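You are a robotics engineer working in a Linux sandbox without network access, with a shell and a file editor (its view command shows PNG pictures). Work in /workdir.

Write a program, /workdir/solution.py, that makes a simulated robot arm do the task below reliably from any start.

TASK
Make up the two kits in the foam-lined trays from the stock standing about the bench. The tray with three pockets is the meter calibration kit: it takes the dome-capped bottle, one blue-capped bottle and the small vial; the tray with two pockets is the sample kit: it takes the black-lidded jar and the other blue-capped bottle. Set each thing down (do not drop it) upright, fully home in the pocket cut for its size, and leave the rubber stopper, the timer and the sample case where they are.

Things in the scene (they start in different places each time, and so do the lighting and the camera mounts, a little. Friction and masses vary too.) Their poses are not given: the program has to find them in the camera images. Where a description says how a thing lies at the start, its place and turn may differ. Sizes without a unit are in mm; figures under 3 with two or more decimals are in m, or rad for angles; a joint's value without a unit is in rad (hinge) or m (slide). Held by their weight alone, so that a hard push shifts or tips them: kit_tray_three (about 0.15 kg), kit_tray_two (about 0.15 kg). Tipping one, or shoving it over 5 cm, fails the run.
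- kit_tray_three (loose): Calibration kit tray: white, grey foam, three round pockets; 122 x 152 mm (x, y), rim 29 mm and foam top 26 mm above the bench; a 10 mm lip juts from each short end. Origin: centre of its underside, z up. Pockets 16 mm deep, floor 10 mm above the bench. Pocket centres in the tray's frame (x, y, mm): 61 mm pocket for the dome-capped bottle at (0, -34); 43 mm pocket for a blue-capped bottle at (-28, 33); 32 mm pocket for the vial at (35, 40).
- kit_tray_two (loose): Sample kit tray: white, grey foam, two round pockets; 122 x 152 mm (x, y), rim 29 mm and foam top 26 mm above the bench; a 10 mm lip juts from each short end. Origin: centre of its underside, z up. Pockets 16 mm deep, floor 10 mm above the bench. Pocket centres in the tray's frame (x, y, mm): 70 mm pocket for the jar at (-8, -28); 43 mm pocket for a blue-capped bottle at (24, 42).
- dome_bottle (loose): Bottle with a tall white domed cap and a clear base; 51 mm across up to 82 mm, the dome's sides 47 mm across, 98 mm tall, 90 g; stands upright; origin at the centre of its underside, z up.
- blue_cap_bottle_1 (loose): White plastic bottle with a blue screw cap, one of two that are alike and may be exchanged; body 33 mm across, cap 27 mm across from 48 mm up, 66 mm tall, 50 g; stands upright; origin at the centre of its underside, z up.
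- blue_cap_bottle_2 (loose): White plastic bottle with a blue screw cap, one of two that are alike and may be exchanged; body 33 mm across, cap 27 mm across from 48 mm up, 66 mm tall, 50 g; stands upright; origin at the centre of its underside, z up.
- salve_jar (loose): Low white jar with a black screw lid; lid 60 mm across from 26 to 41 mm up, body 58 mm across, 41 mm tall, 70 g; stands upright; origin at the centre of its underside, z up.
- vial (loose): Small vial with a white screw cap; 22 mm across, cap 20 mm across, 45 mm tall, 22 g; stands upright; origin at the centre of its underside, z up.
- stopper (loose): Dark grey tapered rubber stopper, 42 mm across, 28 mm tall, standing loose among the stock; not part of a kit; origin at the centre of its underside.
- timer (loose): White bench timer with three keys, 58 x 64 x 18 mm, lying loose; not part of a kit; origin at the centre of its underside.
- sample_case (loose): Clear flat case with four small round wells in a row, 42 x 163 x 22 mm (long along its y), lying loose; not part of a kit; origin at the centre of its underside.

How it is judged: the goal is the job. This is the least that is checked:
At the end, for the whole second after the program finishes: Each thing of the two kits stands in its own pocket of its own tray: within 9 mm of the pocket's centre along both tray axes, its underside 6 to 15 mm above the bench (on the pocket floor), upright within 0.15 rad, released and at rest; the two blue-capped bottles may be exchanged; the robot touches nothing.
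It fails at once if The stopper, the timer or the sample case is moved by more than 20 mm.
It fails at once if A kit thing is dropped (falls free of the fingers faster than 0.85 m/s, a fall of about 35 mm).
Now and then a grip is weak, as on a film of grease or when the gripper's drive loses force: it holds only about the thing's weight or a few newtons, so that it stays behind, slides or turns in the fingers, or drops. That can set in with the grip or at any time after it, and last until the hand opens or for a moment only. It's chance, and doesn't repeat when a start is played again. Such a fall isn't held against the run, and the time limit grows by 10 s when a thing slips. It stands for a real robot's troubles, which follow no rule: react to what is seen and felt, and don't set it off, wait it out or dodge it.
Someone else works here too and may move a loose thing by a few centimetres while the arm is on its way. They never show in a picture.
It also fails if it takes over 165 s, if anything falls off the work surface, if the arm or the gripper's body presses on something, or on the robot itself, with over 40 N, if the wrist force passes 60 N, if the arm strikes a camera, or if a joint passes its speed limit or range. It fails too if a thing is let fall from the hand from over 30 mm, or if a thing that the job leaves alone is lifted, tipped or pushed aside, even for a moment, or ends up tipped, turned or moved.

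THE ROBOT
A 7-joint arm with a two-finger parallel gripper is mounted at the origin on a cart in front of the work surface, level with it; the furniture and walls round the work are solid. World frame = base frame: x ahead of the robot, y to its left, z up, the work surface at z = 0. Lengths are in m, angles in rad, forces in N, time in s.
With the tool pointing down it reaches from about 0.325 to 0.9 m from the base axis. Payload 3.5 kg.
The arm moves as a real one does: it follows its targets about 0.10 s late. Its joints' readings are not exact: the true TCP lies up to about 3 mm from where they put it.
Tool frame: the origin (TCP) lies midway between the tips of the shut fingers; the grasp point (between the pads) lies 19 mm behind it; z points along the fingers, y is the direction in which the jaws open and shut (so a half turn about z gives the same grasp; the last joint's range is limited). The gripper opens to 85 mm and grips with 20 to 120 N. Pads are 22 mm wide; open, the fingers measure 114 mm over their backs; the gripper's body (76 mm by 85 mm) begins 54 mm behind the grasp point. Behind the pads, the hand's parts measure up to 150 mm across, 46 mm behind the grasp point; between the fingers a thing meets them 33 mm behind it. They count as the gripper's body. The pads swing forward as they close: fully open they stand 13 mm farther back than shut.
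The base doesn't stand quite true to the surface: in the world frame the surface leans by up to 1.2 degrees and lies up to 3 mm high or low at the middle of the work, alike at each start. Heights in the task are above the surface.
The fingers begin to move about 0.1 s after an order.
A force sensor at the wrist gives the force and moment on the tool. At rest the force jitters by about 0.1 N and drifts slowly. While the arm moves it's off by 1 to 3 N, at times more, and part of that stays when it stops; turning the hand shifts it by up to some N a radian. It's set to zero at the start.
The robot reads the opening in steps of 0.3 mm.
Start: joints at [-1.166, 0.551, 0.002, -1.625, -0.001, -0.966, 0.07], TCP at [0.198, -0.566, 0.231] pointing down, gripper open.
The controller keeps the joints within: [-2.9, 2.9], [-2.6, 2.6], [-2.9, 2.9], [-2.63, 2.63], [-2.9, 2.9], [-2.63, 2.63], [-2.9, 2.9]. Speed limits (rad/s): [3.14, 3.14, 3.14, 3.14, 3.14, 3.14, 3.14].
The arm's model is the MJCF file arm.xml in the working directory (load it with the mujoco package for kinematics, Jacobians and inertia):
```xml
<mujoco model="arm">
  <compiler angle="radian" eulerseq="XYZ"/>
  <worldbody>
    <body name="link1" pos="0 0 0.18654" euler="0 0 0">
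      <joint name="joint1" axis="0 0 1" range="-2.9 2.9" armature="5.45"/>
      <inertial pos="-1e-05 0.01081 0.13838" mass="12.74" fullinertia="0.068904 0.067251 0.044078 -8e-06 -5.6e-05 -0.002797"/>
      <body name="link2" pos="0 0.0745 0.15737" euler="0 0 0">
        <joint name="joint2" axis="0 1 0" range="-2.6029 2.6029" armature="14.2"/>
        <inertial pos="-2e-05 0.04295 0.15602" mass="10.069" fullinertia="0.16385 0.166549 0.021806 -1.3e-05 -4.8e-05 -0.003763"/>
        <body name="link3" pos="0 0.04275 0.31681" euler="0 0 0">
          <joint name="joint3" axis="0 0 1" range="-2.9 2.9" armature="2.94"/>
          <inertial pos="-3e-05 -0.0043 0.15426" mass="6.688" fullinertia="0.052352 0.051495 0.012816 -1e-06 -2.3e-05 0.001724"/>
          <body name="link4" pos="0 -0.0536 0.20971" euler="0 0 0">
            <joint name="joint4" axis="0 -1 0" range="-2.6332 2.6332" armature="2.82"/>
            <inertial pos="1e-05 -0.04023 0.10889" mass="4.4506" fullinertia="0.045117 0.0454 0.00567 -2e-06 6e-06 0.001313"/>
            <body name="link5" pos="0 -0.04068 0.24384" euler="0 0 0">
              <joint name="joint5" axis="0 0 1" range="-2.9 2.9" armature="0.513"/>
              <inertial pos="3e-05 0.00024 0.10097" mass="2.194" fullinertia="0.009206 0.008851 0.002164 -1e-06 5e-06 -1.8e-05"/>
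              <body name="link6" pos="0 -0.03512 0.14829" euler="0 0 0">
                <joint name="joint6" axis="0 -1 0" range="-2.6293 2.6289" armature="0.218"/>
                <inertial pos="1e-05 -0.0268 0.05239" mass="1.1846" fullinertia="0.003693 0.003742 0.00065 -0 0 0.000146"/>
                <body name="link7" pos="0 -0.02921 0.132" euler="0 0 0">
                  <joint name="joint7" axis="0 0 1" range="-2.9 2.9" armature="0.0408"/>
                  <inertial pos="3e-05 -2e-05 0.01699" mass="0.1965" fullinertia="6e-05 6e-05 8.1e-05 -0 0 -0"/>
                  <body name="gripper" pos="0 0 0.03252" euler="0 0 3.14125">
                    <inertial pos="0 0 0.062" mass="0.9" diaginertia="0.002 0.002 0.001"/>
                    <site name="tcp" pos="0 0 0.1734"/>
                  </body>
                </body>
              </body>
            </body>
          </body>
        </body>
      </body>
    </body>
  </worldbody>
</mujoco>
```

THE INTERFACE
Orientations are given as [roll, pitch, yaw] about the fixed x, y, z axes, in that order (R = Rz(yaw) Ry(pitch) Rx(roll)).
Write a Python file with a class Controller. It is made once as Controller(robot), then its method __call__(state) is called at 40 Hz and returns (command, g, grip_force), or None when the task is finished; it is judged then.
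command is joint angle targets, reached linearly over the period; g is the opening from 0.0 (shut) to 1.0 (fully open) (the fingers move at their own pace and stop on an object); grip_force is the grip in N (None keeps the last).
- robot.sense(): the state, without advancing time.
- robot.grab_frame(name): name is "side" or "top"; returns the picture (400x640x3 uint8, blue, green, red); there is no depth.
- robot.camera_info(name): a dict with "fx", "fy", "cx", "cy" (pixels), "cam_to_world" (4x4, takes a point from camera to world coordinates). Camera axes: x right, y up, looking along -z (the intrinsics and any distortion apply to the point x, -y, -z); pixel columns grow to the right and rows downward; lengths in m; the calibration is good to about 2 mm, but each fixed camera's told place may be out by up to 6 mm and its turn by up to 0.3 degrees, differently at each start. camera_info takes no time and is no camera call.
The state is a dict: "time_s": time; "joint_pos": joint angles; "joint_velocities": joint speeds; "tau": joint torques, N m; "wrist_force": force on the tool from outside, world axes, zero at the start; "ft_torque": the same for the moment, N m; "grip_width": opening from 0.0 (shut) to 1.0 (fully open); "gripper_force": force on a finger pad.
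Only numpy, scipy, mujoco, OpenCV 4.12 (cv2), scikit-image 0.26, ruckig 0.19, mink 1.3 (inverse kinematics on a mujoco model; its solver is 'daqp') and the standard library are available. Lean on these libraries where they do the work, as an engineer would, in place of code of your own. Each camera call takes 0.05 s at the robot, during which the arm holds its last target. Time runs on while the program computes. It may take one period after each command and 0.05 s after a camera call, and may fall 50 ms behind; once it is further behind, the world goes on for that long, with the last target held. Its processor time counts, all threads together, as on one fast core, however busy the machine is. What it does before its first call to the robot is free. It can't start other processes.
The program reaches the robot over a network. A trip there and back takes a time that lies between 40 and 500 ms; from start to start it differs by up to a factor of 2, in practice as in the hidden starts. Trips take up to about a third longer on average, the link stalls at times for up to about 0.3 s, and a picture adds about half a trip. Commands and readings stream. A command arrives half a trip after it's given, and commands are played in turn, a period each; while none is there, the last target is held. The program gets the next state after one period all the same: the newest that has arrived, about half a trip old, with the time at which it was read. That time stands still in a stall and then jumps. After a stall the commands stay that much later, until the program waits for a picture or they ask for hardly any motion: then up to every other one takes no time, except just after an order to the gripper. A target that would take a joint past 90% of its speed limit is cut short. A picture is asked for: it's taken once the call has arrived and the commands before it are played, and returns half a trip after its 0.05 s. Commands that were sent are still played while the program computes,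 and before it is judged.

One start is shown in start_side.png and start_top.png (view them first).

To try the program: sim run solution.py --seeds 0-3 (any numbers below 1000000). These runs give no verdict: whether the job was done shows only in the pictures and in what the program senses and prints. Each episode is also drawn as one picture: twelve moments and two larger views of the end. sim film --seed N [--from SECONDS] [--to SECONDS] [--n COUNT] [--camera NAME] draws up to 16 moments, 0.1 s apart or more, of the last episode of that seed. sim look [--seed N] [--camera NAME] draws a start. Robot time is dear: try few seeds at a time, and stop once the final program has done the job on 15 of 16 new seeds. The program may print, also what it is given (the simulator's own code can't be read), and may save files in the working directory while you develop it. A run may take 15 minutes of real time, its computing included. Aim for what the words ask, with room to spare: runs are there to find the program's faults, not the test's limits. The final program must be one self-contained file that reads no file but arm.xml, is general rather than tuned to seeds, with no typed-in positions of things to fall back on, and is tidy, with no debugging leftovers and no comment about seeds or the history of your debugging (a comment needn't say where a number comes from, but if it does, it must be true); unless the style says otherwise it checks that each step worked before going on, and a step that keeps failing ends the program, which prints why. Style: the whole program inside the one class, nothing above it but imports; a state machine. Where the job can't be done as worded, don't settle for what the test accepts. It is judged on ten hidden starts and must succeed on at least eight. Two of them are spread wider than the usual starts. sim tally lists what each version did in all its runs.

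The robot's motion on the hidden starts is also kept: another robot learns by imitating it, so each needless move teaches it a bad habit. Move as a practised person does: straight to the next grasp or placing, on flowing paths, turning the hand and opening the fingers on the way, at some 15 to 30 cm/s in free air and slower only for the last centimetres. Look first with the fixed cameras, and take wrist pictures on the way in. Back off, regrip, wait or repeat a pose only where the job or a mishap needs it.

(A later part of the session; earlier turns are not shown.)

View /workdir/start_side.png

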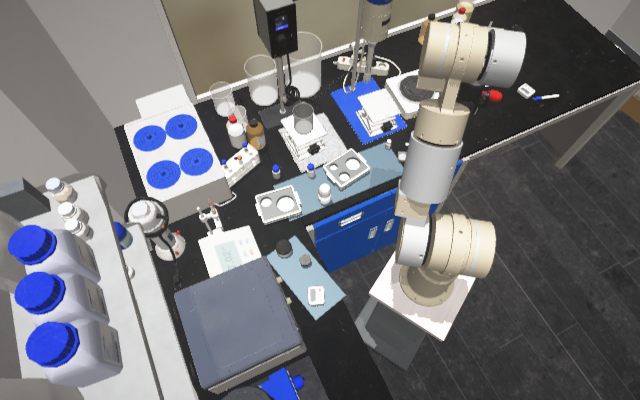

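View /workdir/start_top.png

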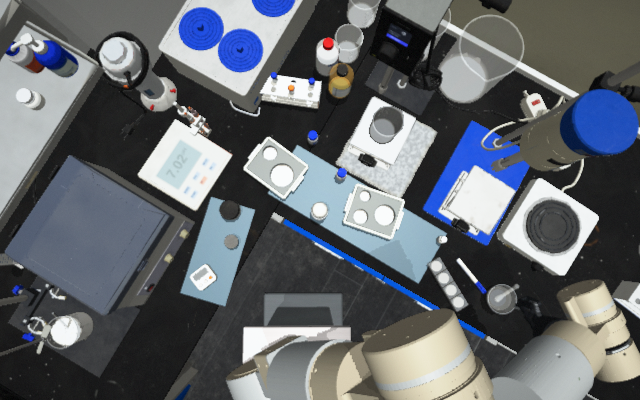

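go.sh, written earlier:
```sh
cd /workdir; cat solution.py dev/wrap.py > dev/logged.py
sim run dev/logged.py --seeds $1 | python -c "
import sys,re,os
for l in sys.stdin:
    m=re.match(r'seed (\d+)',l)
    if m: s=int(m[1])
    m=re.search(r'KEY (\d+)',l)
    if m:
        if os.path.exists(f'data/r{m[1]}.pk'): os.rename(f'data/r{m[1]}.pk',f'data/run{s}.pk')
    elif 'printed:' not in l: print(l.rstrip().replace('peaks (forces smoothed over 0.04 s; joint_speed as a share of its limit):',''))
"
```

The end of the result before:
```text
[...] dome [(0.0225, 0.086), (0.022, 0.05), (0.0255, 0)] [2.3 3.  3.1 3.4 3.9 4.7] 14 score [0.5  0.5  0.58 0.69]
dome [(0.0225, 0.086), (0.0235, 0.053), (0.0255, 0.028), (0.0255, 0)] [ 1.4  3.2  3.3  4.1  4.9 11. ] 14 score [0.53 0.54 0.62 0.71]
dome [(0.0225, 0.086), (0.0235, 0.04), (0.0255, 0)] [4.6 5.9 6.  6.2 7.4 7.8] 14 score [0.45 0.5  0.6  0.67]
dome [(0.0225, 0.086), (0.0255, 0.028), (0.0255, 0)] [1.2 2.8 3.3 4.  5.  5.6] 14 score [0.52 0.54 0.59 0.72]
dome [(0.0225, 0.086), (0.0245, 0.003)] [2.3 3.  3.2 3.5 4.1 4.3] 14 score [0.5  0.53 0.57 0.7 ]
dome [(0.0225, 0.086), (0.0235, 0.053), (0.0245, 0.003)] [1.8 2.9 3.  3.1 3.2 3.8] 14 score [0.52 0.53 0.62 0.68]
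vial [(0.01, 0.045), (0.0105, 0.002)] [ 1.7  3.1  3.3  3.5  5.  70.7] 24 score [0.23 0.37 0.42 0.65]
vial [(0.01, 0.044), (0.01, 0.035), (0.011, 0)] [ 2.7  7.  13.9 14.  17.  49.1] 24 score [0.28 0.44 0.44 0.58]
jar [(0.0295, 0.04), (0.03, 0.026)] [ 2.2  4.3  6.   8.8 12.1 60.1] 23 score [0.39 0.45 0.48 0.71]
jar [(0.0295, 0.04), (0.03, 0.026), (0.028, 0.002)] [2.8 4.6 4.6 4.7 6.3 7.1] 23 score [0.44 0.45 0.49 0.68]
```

```bash
cd /workdir && cat -n solution.py | sed -n 1,480p
```

```bash
cd /workdir && cat -n solution.py | sed -n 480,1000p
```

```bash
cd /workdir && ls dev data pics | head -150; cat dev/wrap.py dev/go.sh dev/rep.py dev/rl.py dev/k.py dev/m.py
```

```text
     1	import itertools
     2	from types import SimpleNamespace
     3	
     4	import cv2
     5	import mink
     6	import mujoco
     7	import numpy as np
     8	from scipy.ndimage import uniform_filter1d
     9	from scipy.optimize import least_squares
    10	from scipy.spatial.transform import Rotation
    11	from scipy.stats import siegelslopes
    12	
    13	
    14	class Controller:
    15	    """Makes up the two kits: a state machine whose states are the `_state_*` generators.
    16	
    17	    A state yields once per control period and returns the name of the next state. Things and trays are
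    18	    found by matching their outlines in the two fixed cameras, whose mounts are first corrected against the
    19	    robot's own base plate. A hand pose is (x, y, z, yaw) with the tool pointing down; the pose of a thing
    20	    or a tray is (x, y, turn) on the bench.
    21	    """
    22	
    23	    PERIOD = 0.025
    24	    CAMERAS = ("top", "side")
    25	
    26	    # circles: (radius, height) of the round edges that show, from the top down; grip: the TCP's height above
    27	    # the underside when held; reading: the opening that the gripper reports when it holds the thing there.
    28	    KINDS = {
    29	        "vial": SimpleNamespace(radius=0.011, height=0.045, grip=0.025, reading=0.0178, colour="white",
    30	                                circles=[(0.010, 0.045), (0.011, 0.0)]),
    31	        "jar": SimpleNamespace(radius=0.030, height=0.041, grip=0.021, reading=0.0545, colour="black",
    32	                               circles=[(0.030, 0.040), (0.030, 0.026), (0.029, 0.0)]),
    33	        "blue": SimpleNamespace(radius=0.0165, height=0.066, grip=0.027, reading=0.029, colour="blue",
    34	                                circles=[(0.0135, 0.066), (0.0135, 0.050), (0.0165, 0.0)]),
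    35	        "dome": SimpleNamespace(radius=0.0255, height=0.098, grip=0.056, reading=0.046, colour="white",
    36	                                circles=[(0.0225, 0.086), (0.0255, 0.0)]),
    37	        "stopper": SimpleNamespace(radius=0.021, height=0.028, colour="grey", circles=[(0.021, 0.028)]),
    38	    }
    39	    # Pockets as (kind, x, y, radius) in the tray's frame, largest first.
    40	    TRAYS = {
    41	        "calibration": [("dome", 0.0, -0.034, 0.0305), ("blue", -0.028, 0.033, 0.0215), ("vial", 0.035, 0.040, 0.016)],
    42	        "sample": [("jar", -0.008, -0.028, 0.035), ("blue", 0.024, 0.042, 0.0215)],
    43	    }
    44	    TRAY_HALF, FOAM_HALF = (0.061, 0.086), (0.0555, 0.0705)
    45	    RIM, FOAM, FLOOR = 0.029, 0.026, 0.010
    46	
    47	    # The fixed cell: the bench's plane (z at the origin, slope along x, slope along y), its free area, and the
    48	    # fixtures round that area as (height, outline).
    49	    BENCH_PLANE = (-0.0003, -0.003, -0.016)
    50	    WORK_AREA = [(0.10, 0.30), (0.47, 0.08), (0.17, -0.46), (0.36, -0.54), (0.52, -0.38), (0.67, -0.13),
    51	                 (0.80, -0.15), (0.80, 0.20), (0.67, 0.22), (0.50, 0.32), (0.21, 0.47), (0.10, 0.47)]
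    52	    FIXTURES = [
    53	        (0.235, [(0.475, 0.298), (0.21, 0.451), (0.35, 0.69), (0.615, 0.54)]),  # centrifuge
    54	        (0.06, [(0.50, 0.305), (0.665, 0.20), (0.77, 0.37), (0.60, 0.47)]),  # pH meter
    55	        (0.18, [(0.68, 0.25), (0.73, 0.22), (0.79, 0.33), (0.74, 0.36)]),  # its electrode holder
    56	        (0.13, [(0.675, -0.135), (0.605, -0.27), (0.74, -0.34), (0.81, -0.21)]),  # lab jack
    57	        (0.07, [(0.645, -0.175), (0.615, -0.23), (0.64, -0.24), (0.67, -0.19)]),  # its knob
    58	        (0.24, [(0.67, -0.19), (0.67, -0.28), (0.77, -0.28), (0.77, -0.19)]),  # its beaker
    59	        (0.13, [(0.495, -0.395), (0.41, -0.53), (0.55, -0.61), (0.63, -0.48)]),  # second lab jack
    60	        (0.08, [(0.83, 0.11), (0.81, -0.06), (0.89, -0.07), (0.91, 0.10)]),  # vial rack
    61	        (0.17, [(0.79, 0.13), (0.92, 0.36), (0.98, 0.30), (0.88, 0.08)]),  # water bath
    62	        (0.12, [(0.18, -0.54), (0.18, -0.65), (0.28, -0.65), (0.28, -0.54)]),  # mortar
    63	    ]
    64	    # Edges of the base plate as (from, to, tolerance). An edge whose side face shows is trusted less.
    65	    PLATE_EDGES = {
    66	        "top": [((0.1505, -0.14), (0.1505, 0.14), 0.0015), ((0.135, 0.1595), (0.06, 0.1595), 0.0005),
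    67	                ((0.10, -0.1595), (0.135, -0.1595), 0.0006)],
    68	        "side": [((0.1495, -0.01), (0.1495, 0.14), 0.0004), ((0.135, 0.162), (-0.135, 0.162), 0.003),
    69	                 ((-0.1495, 0.14), (-0.1495, -0.08), 0.0004)],
    70	    }
    71	    # What hides the bench from the cameras, as cylinders (body, from, to, radius).
    72	    ARM_SHAPE = [
    73	        ("link1", (0, -0.09, 0.157), (0, 0.17, 0.157), 0.092), ("link2", (0, 0.043, 0), (0, 0.043, 0.46), 0.07),
    74	        ("link3", (0, 0.085, 0.21), (0, -0.135, 0.21), 0.078), ("link4", (0, -0.04, 0), (0, -0.04, 0.36), 0.055),
    75	        ("link5", (0, 0.05, 0.148), (0, -0.095, 0.148), 0.047), ("link6", (0, -0.029, 0), (0, -0.029, 0.165), 0.042),
    76	        ("gripper", (0, 0, 0), (0, 0, 0.10), 0.042),
    77	        ("gripper", (0, 0.03, 0.06), (0, 0.052, 0.12), 0.021), ("gripper", (0, -0.03, 0.06), (0, -0.052, 0.12), 0.021),
    78	        ("gripper", (0, 0.048, 0.11), (0, 0.043, 0.165), 0.015), ("gripper", (0, -0.048, 0.11), (0, -0.043, 0.165), 0.015),
    79	    ]
    80	
    81	    ELBOW_LEAN = 0.5  # joint 3: keeps the arm out of the side camera's view of the hand
    82	    SPEED, CREEP, ACCELERATION, TURN_RATE = 0.28, 0.013, 0.8, 1.6
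    83	    MAX_OPENING, GRIP_FORCE = 0.085, 30.0
    84	    MATCH = 0.40  # least outline score that counts as seen
    85	    MAX_TRIES = 4
    86	
    87	    def __init__(self, robot):
    88	        cv2.setNumThreads(1)
    89	        self.model = mujoco.MjModel.from_xml_path("arm.xml")
    90	        self.data = mujoco.MjData(self.model)
    91	        self.arm, self.trial_arm = mink.Configuration(self.model), mink.Configuration(self.model)
    92	        self.tool_task = mink.FrameTask("tcp", "site", position_cost=1.0, orientation_cost=0.5)
    93	        self.elbow_task = mink.PostureTask(self.model, cost=[0, 0, 0.005, 0, 0, 0, 0])
    94	        self.ik_limits = [mink.ConfigurationLimit(self.model)]
    95	        self.arm_hulls = [(self.model.body(body).id, self._cylinder(*shape)) for body, *shape in self.ARM_SHAPE]
    96	        self.area = self._fill(self.WORK_AREA, 0.004)
    97	        self.fixtures = np.vstack([self._discs(np.linspace(a, b, int(np.hypot(*np.subtract(a, b)) / 0.01) + 2), 0.0, height)
    98	                                   for height, outline in self.FIXTURES for a, b in zip(outline, np.roll(outline, 1, 0))])
    99	
   100	        self.robot = robot
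   101	        info = {cam: robot.camera_info(cam) for cam in self.CAMERAS}
   102	        self.lens = {cam: [info[cam][key] for key in ("fx", "fy", "cx", "cy")] for cam in self.CAMERAS}
   103	        self.told_mount = {cam: np.array(info[cam]["cam_to_world"], float) for cam in self.CAMERAS}
   104	        self.mount = dict(self.told_mount)
   105	        self.views, self.plate, self.just_looked = {}, {}, False
   106	
   107	        self.trays, self.things, self.stopper, self.clutter = {}, [], None, np.zeros((0, 4))
   108	        self.cluttered = np.zeros(len(self.area), bool)
   109	        self.thing = self.slot = None
   110	        self.sensed = self.hand = self.tcp = None
   111	        self.opening, self.lean = self.MAX_OPENING, 0.0
   112	        self.held_width, self.slack, self.rest_force = 0.0, 0.0, np.zeros(3)
   113	        self.failures = {}
   114	        self.state = "survey"
   115	        self.running = self._state_survey()
   116	
   117	    def __call__(self, state):
   118	        self.sensed, self.tcp = state, self._hand_pose(state["joint_pos"])
   119	        if self.hand is None:
   120	            self.hand = self.tcp.copy()
   121	            self.arm.update(np.array(state["joint_pos"]))
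   122	        while self.state != "done":
   123	            try:
   124	                next(self.running)
   125	                return self.arm.q.copy(), self.opening / self.MAX_OPENING, self.GRIP_FORCE
   126	            except StopIteration as finished:
   127	                self.state = finished.value
   128	                if self.state != "done":
   129	                    self.running = getattr(self, "_state_" + self.state)()
   130	        return None
   131	
   132	    # ------------------------------------------------------------------ states
   133	
   134	    def _state_survey(self):
   135	        """Calibrate the cameras and find the trays and the stock."""
   136	        for cam in self.CAMERAS:
   137	            self._take_picture(cam)
   138	        self._calibrate_on_plate()
   139	        missing = self._find_trays() or self._find_stock()
   140	        if missing:
   141	            yield
   142	            return self._retry("survey", f"the {missing} cannot be found", "survey")
   143	        return "choose"
   144	
   145	    def _state_choose(self):
   146	        """Pick the next thing and its pocket."""
   147	        yield from ()
   148	        if all(thing.slot for thing in self.things):
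   149	            return "inspect"
   150	        self.thing, self.slot = self._next_job()
   151	        return "reach"
   152	
   153	    def _state_reach(self):
   154	        """Bring the open fingers round the thing, with one look on the way in, in case something has been moved."""
   155	        thing, kind = self.thing, self.KINDS[self.thing.kind]
   156	        path = self._path_to(thing)
   157	        opening, alarm = self._reach_opening(kind), None
   158	        if not self.just_looked or np.linalg.norm(path[-1, :2] - path[0, :2]) > 0.05:
   159	            stop, cam = self._viewpoint(path, thing)
   160	            alarm = yield from self._follow(path[:stop + 1], opening=opening, watch=self._bumped)
   161	            if not alarm:
   162	                path = self._path_to(thing) if self._look(cam) else path[stop:]
   163	                if thing.missing:
   164	                    return self._retry(thing, f"the {thing.kind} is not where it was", "search")
   165	        alarm = alarm or (yield from self._follow(path, 0.025, opening=opening, watch=self._bumped))
   166	        if alarm:
   167	            return self._retry(thing, f"the hand meets something on its way to the {thing.kind}", "search")
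   168	        return "grip"
   169	
   170	    def _state_grip(self):
   171	        """Close the fingers and check by their opening that they hold the thing squarely."""
   172	        thing, kind = self.thing, self.KINDS[self.thing.kind]
   173	        self.opening = 0.0
   174	        for _ in range(70):
   175	            yield
   176	            if self._width() < 0.004 or self.sensed["gripper_force"] > 0.8 * self.GRIP_FORCE:
   177	                break
   178	        yield
   179	        self.held_width, self.slack = self._width(), 0.0
   180	        if self.held_width < 0.004:
   181	            thing.empty_grips.append(thing.pose)
   182	        if abs(self.held_width - kind.reading) > 0.003:
   183	            return self._retry(thing, f"the {thing.kind} is not gripped squarely", "search")
   184	        return "carry"
   185	
   186	    def _state_carry(self):
   187	        """Take the thing to just above its pocket. Once it has slipped, allow for its hanging lower."""
   188	        thing, kind = self.thing, self.KINDS[self.thing.kind]
   189	        others = self._obstacles(without=thing, tray=self.slot[0])
   190	        goal = self._goal(self._pocket(self.slot), self.FLOOR + kind.grip, self._release_opening(kind), others)
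   191	        goal[2] += self.FOAM - self.FLOOR + self.slack + 0.005
   192	        path = self._route(goal, 0.012, self._lift(), 2 * kind.radius, loaded=True)
   193	        alarm = yield from self._follow(path, 0.02, self.CREEP, watch=self._carry_alarm)
   194	        if alarm == "lost":
   195	            return self._retry(thing, f"the {thing.kind} slips from the fingers", "search")
   196	        if alarm == "bump":
   197	            return self._retry(thing, f"the {thing.kind} meets something", "put_back")
   198	        if alarm == "weak":
   199	            if np.linalg.norm(self.hand[:2] - thing.pose[:2]) < 0.01:
   200	                return self._retry(thing, f"the grip on the {thing.kind} is weak", "regrip")
   201	            self.slack = kind.height - kind.grip - 0.008
   202	            return "carry"
   203	        return "insert"
   204	
   205	    def _state_insert(self):
   206	        """Lower the thing until it is felt to stand; if it stands on the pocket's edge, step off the edge."""
   207	        thing, kind = self.thing, self.KINDS[self.thing.kind]
   208	        home = self._bench(self.hand) + self.FLOOR + kind.grip
   209	        free_above = self.hand[2] - 0.003
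   210	        for attempt in range(self.MAX_TRIES):
   211	            offset = yield from self._touch_down(home, free_above, 0.006)
   212	            if self._lost():
   213	                return self._retry(thing, f"the {thing.kind} slips from the fingers", "search")
   214	            if self.hand[2] < home + 0.013:
   215	                return "release"
   216	            if self.slack:
   217	                break
   218	            if attempt == 0 and self._look("side") and np.linalg.norm(self._pocket(self.slot)[:2] - self.hand[:2]) > 0.003:
   219	                return self._retry(thing, f"the {self.slot[0]} tray has been moved", "carry")
   220	            above = self.hand + (0, 0, 0.002, 0)
   221	            step = -0.0035 * offset / max(np.linalg.norm(offset), 1e-6)
   222	            yield from self._follow(self._line(self.hand, above, above + np.r_[step, 0, 0]))
   223	            free_above = self.hand[2]
   224	        return self._retry(thing, f"the {thing.kind} does not go home", "put_back")
   225	
   226	    def _state_release(self):
   227	        """Let go of the thing in its pocket."""
   228	        thing = self.thing
   229	        self.opening = self._release_opening(self.KINDS[thing.kind])
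   230	        yield from self._wait(0.2)
   231	        thing.pose, thing.slot, thing.checked = self._pocket(self.slot), self.slot, False
   232	        return "choose"
   233	
   234	    def _state_regrip(self):
   235	        """The grip went weak as the thing was lifted: set it down again and take a fresh hold."""
   236	        kind = self.KINDS[self.thing.kind]
   237	        height = self._bench(self.thing.pose) + kind.grip
   238	        yield from self._wait(0.3)
   239	        yield from self._touch_down(height, self.hand[2], 0.0)
   240	        if self._lost():
   241	            return "search"
   242	        self.opening = self._reach_opening(kind)
   243	        yield from self._wait(0.3)
   244	        yield from self._follow(self._line(self.hand, np.r_[self.thing.pose[:2], height, self.hand[3]]))
   245	        return "grip"
   246	
   247	    def _state_put_back(self):
   248	        """Stand the thing where it came from, so that it can be found and gripped afresh."""
   249	        thing, kind = self.thing, self.KINDS[self.thing.kind]
   250	        goal = self._goal(thing.pose, kind.grip, self._reach_opening(kind), self._obstacles(without=thing))
   251	        self.slack = kind.height - kind.grip - 0.008
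   252	        path = self._route(goal + (0, 0, self.slack + 0.003, 0), 0.012, 0.025, 2 * kind.radius, loaded=True)
   253	        if not (yield from self._follow(path, 0.02, self.CREEP, watch=self._lost)):
   254	            yield from self._touch_down(goal[2], self.hand[2], 0.006)
   255	        return "search"
   256	
   257	    def _state_search(self):
   258	        """After a mishap: let go, clear the view and find the thing again."""
   259	        thing, kind = self.thing, self.KINDS[self.thing.kind]
   260	        self.opening = self._reach_opening(kind)
   261	        if not self._lost():
   262	            yield from self._wait(0.3)
   263	        where = np.r_[self.tcp[:2], 0.0]
   264	        for places, cams in ((self._grid(where, 0.03, 0.015), self.CAMERAS), (self._grid(where, 0.1, 0.04), ["top"]),
   265	                             (self.area[::150], ["top"])):
   266	            yield from self._clear_view(places, cams)
   267	            self._look(*self.CAMERAS)
   268	            if self._find_again(thing, where):
   269	                return "choose"
   270	        return self._give_up(f"the {thing.kind} is nowhere to be seen standing upright")
   271	
   272	    def _state_inspect(self):
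   273	        """Draw the hand clear and check in the pictures what has not yet been seen in its pocket."""
   274	        unchecked = [thing for thing in self.things if not thing.checked]
   275	        if unchecked:
   276	            yield from self._clear_view(np.vstack([self._grid(thing.pose, 0.03, 0.03) for thing in unchecked]))
   277	            self._look(*self.CAMERAS)
   278	        for thing in unchecked:
   279	            if not thing.checked and self._find_again(thing, thing.pose) and not thing.slot:
   280	                return self._retry(thing, f"the {thing.kind} is not in its pocket", "choose")
   281	        doubtful = [thing.kind for thing in self.things if not thing.checked]
   282	        print("Both kits are made up." + (f" Felt but not clearly seen in its pocket: {', '.join(doubtful)}." if doubtful else ""))
   283	        return "done"
   284	
   285	    def _retry(self, step, why, state):
   286	        """Count a failure of `step` and go on to `state`, unless the step keeps failing."""
   287	        key = step if isinstance(step, str) else id(step)
   288	        self.failures[key] = self.failures.get(key, 0) + 1
   289	        if self.failures[key] > self.MAX_TRIES:
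   290	            return self._give_up(why)
   291	        print(f"{self.sensed['time_s']:.1f} s: {why}; trying again")
   292	        return state
   293	
   294	    @staticmethod
   295	    def _give_up(why):
   296	        print(f"Stopped: {why}.")
   297	        return "done"
   298	
   299	    # ------------------------------------------------------------------ moving and feeling
   300	
   301	    def _hand_pose(self, joints):
   302	        self.data.qpos[:] = joints
   303	        mujoco.mj_kinematics(self.model, self.data)
   304	        axes = self.data.site_xmat[0].reshape(3, 3)
   305	        return np.r_[self.data.site_xpos[0], np.arctan2(axes[1, 0], axes[0, 0])]
   306	
   307	    def _solve(self, arm, pose, lean, rounds, damping=1e-6):
   308	        turn = mink.SO3.from_rpy_radians(np.pi, 0.0, pose[3])
   309	        self.tool_task.set_target(mink.SE3.from_rotation_and_translation(turn, pose[:3]))
   310	        self.elbow_task.set_target(np.eye(7)[2] * lean)
   311	        for _ in range(rounds):
   312	            step = mink.solve_ik(arm, [self.tool_task, self.elbow_task], 1.0, "daqp", damping, limits=self.ik_limits)
   313	            arm.integrate_inplace(step, 1.0)
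   314	
   315	    def _command(self, pose):
   316	        """Aim the arm at a hand pose. The elbow leans over as the hand travels, and gives way to spare the wrist."""
   317	        self.lean += min(0.05 * (self.ELBOW_LEAN - self.lean), 2.0 * np.linalg.norm(pose[:3] - self.hand[:3]))
   318	        self.hand, self.just_looked = np.array(pose), False
   319	        self._solve(self.arm, self.hand, self.lean, 2, damping=3e-4)
   320	
   321	    def _wait(self, seconds):
   322	        for _ in range(round(seconds / self.PERIOD)):
   323	            yield
   324	
   325	    def _follow(self, path, landing=0.0, end_speed=0.0, opening=None, watch=None):
   326	        """Run along a path, slowly for the last `landing` metres. Stops if `watch` raises an alarm, and gives that."""
   327	        start, poses = self.hand.copy(), self._timed(path, landing, end_speed)
   328	        self.rest_force = np.array(self.sensed["wrist_force"])
   329	        for n, pose in enumerate(poses):
   330	            if opening and (np.linalg.norm(pose[:2] - start[:2]) > 0.02 or pose[2] > start[2] + 0.04 or n > len(poses) - 12):
   331	                self.opening = opening
   332	            self._command(pose)
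   333	            yield
   334	            if watch and (alarm := watch()):
   335	                if alarm == "bump":
   336	                    back = np.linalg.norm(poses[:n + 1, :3] - self.tcp[:3], axis=1).argmin()
   337	                    marks = np.linspace(n, max(back - 3, 0), 4)[1:]
   338	                else:
   339	                    marks = n + np.cumsum(np.linspace(1, 0, 7)[1:-1])
   340	                for mark in marks:
   341	                    self._command(np.array([np.interp(mark, np.arange(len(poses)), column) for column in poses.T]))
   342	                    yield
   343	                return alarm
   344	        return None
   345	
   346	    def _timed(self, path, landing, end_speed):
   347	        """The poses along a path, one per period, starting from rest."""
   348	        steps = np.diff(path, axis=0)
   349	        wrist_turns = abs(np.diff(path[:, 3] - np.arctan2(path[:, 1], path[:, 0])))
   350	        lengths = np.maximum(np.linalg.norm(steps[:, :3], axis=1), wrist_turns * self.SPEED / self.TURN_RATE)
   351	        keep = lengths > 1e-7
   352	        if not keep.any():
   353	            return path[-1:]
   354	        path, steps, lengths = path[np.r_[True, keep]], steps[keep], lengths[keep]
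   355	        along = np.r_[0, np.cumsum(lengths)]
   356	        bend = np.linalg.norm(np.diff(steps[:, :3] / lengths[:, None], axis=0), axis=1) / lengths[1:]
   357	        limit = np.r_[0, np.minimum(self.SPEED ** 2, 1.2 * self.ACCELERATION / (bend + 1e-6)), end_speed ** 2]
   358	        if landing:
   359	            limit = np.minimum(limit, np.interp(along[-1] - along, [0, landing, 3 * landing], [0.03, 0.1, self.SPEED]) ** 2)
   360	        gain = 2 * self.ACCELERATION * along
   361	        speed = np.sqrt(np.maximum(1e-5, np.minimum(gain + np.minimum.accumulate(limit - gain),
   362	                                                    np.minimum.accumulate((limit + gain)[::-1])[::-1] - gain)))
   363	        times = np.r_[0, np.cumsum(2 * lengths / (speed[1:] + speed[:-1]))]
   364	        ticks = np.arange(-self.PERIOD, times[-1] + (1 if end_speed else 3) * self.PERIOD, self.PERIOD)
   365	        poses = np.stack([np.interp(ticks, times, column) for column in path.T], 1)
   366	        return uniform_filter1d(poses, 5, axis=0, mode="nearest")
   367	
   368	    def _touch_down(self, expected, free_above, overrun):
   369	        """Lower the hand until its load touches, at most `overrun` below the expected height.
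   370	
   371	        Readings come late and the arm is stiff, the more so close to its base, so below `free_above` the target
   372	        never leads the last reading by more than a harmless press. Gives the contact's offset from the TCP.
   373	        """
   374	        give = np.sum(self.hand[:2] ** 2) / 3000  # metres per newton
   375	        history, speed = [], self.CREEP
   376	        while self.tcp[2] > expected - overrun + 0.001 and not self._lost() and len(history) < 400:
   377	            history.append(np.r_[self.sensed["wrist_force"], self.sensed["ft_torque"]])
   378	            free = np.median(history[-24:], axis=0)
   379	            if history[-1][2] - free[2] > 2.5 and self.tcp[2] < free_above + 0.003:
   380	                return (yield from self._ease_off(free))
   381	            press = np.interp(self.tcp[2] - expected, [0.001, 0.005], [20, 42])
   382	            lowest = max(min(self.tcp[2], free_above) - press * give, expected - overrun)
   383	            wanted = np.clip((self.hand[2] - lowest) / 0.05, 0.0, self.CREEP)
   384	            speed = min(wanted, speed + 0.001)
   385	            self._command(self.hand - (0, 0, speed * self.PERIOD, 0))
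   386	            yield
   387	        return np.zeros(2)
   388	
   389	    def _ease_off(self, free):
   390	        """Take the press off a contact, and tell from the moment where under the hand it lies."""
   391	        self._command(np.r_[self.hand[:2], self.tcp[2], self.hand[3]])
   392	        wrench = np.zeros(6)
   393	        for _ in range(4):
   394	            yield
   395	            wrench += np.r_[self.sensed["wrist_force"], self.sensed["ft_torque"]] - free
   396	        fx, fy, fz, mx, my, _ = wrench
   397	        lever = self.model.site_pos[0, 2] + self.KINDS[self.thing.kind].grip
   398	        return np.array([-my - lever * fx, mx - lever * fy]) / max(fz, 1.0)
   399	
   400	    def _clear_view(self, places, cams=CAMERAS):
   401	        """Raise the hand, and swing it aside if need be, until one or other of the cameras sees the places."""
   402	        points = self._place(places, np.array([[0, 0, 0.03]]))
   403	        reach, bearing = np.linalg.norm(self.hand[:2]), np.arctan2(self.hand[1], self.hand[0])
   404	        options = []
   405	        for n, swing in enumerate((0.0, -0.2, 0.2, -0.4, 0.4, -0.7, 0.7, -1.1, -1.5, -2.0)):
   406	            xy = self._turn(np.array([np.clip(reach, 0.4, 0.55) if swing else reach, 0.0]), bearing + swing)
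   407	            goal = np.r_[xy, max(self.hand[2], 0.16), self.hand[3] + swing]
   408	            if abs(bearing + swing + 0.15) > 1.1 or (swing and self._clearance(goal[None], self.opening, self.fixtures)[0] < 0.03):
   409	                continue
   410	            self.trial_arm.update(self.arm.q)
   411	            self._solve(self.trial_arm, goal, self.ELBOW_LEAN, 8)
   412	            seen = np.max([self._sample(self._open_view(cam, self.trial_arm.q), self._project(cam, points))
   413	                           for cam in cams], 0).mean()
   414	            options.append((seen - 0.01 * n, swing, goal))
   415	            if seen > 0.97:
   416	                break
   417	        _, swing, goal = max(options, key=lambda option: option[0])
   418	        rise = max(0.0, 0.11 - self.hand[2])
   419	        yield from self._follow(self._route(goal, 0.0, rise, self.opening) if swing else self._line(self.hand, goal))
   420	        yield from self._wait(0.05)
   421	
   422	    def _width(self):
   423	        return self.sensed["grip_width"] * self.MAX_OPENING
   424	
   425	    def _bumped(self):
   426	        """The wrist force departs sharply from its slowly followed level."""
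   427	        change = self.sensed["wrist_force"] - self.rest_force
   428	        self.rest_force += change * np.where((0, 0, change[2] < 0), 0.5, 0.02)
   429	        return "bump" if np.linalg.norm(np.r_[change[:2], max(change[2], 0.0)]) > 9.0 else None
   430	
   431	    def _lost(self):
   432	        return "lost" if self._width() < self.held_width - 0.009 else None
   433	
   434	    def _carry_alarm(self):
   435	        weak = self.sensed["gripper_force"] < 0.7 * self.GRIP_FORCE or abs(self._width() - self.held_width) > 0.0015
   436	        moving = self.tcp[2] > self._bench(self.tcp) + self.KINDS[self.thing.kind].grip + 0.003
   437	        if not moving:
   438	            self.rest_force = np.array(self.sensed["wrist_force"])
   439	        return self._lost() or self._bumped() or ("weak" if weak and not self.slack else None)
   440	
   441	    # ------------------------------------------------------------------ planning
   442	
   443	    def _bench(self, points):
   444	        points = np.asarray(points)
   445	        return self.BENCH_PLANE[0] + self.BENCH_PLANE[1] * points[..., 0] + self.BENCH_PLANE[2] * points[..., 1]
   446	
   447	    def _pocket(self, slot):
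   448	        tray, index = slot
   449	        pose = self.trays[tray]
   450	        return np.r_[pose[:2] + self._turn(np.array(self.TRAYS[tray][index][1:3]), pose[2]), 0.0]
   451	
   452	    def _reach_opening(self, kind):
   453	        return min(self.MAX_OPENING, kind.reading + 0.036)
   454	
   455	    @staticmethod
   456	    def _release_opening(kind):
   457	        return kind.reading + 0.016
   458	
   459	    def _thing_disc(self, thing, slot=None):
   460	        kind, slot = self.KINDS[thing.kind], slot or thing.slot
   461	        pose = self._pocket(slot) if slot else thing.pose
   462	        return self._discs(pose[None], kind.radius, kind.height + (self.FLOOR if slot else 0.0))
   463	
   464	    def _obstacles(self, without=None, tray=None, stock=True):
   465	        """Everything that stands about, as upright discs (x, y, radius, top), but for one thing and one tray."""
   466	        half_x, half_y = np.array(self.TRAY_HALF) - 0.008
   467	        cover = np.array(list(itertools.product(np.linspace(-half_x, half_x, 8), np.linspace(-half_y, half_y, 11))))
   468	        parts = [self.fixtures, self.clutter]
   469	        parts += [self._discs(pose[:2] + self._turn(cover, pose[2]), 0.009, self.RIM)
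   470	                  for name, pose in self.trays.items() if name != tray]
   471	        parts += [self._thing_disc(thing) for thing in [*(self.things if stock else ()), self.stopper]
   472	                  if thing and thing is not without]
   473	        return np.vstack(parts)
   474	
   475	    def _clearance(self, poses, opening, obstacles, loaded=False):
   476	        """The gap between the hand (with its load) and the nearest obstacle, for each hand pose."""
   477	        low, high = poses[:, :2].min(0) - 0.13, poses[:, :2].max(0) + 0.13
   478	        obstacles = obstacles[((obstacles[:, :2] > low) & (obstacles[:, :2] < high)).all(1)]
   479	        x, y = np.moveaxis(abs(self._turn(obstacles[None, :, :2] - poses[:, None, :2], -poses[:, 3:4])), -1, 0)
   480	        # Boxes with rounded corners: half length, half width, corner radius, underside above the TCP.
```

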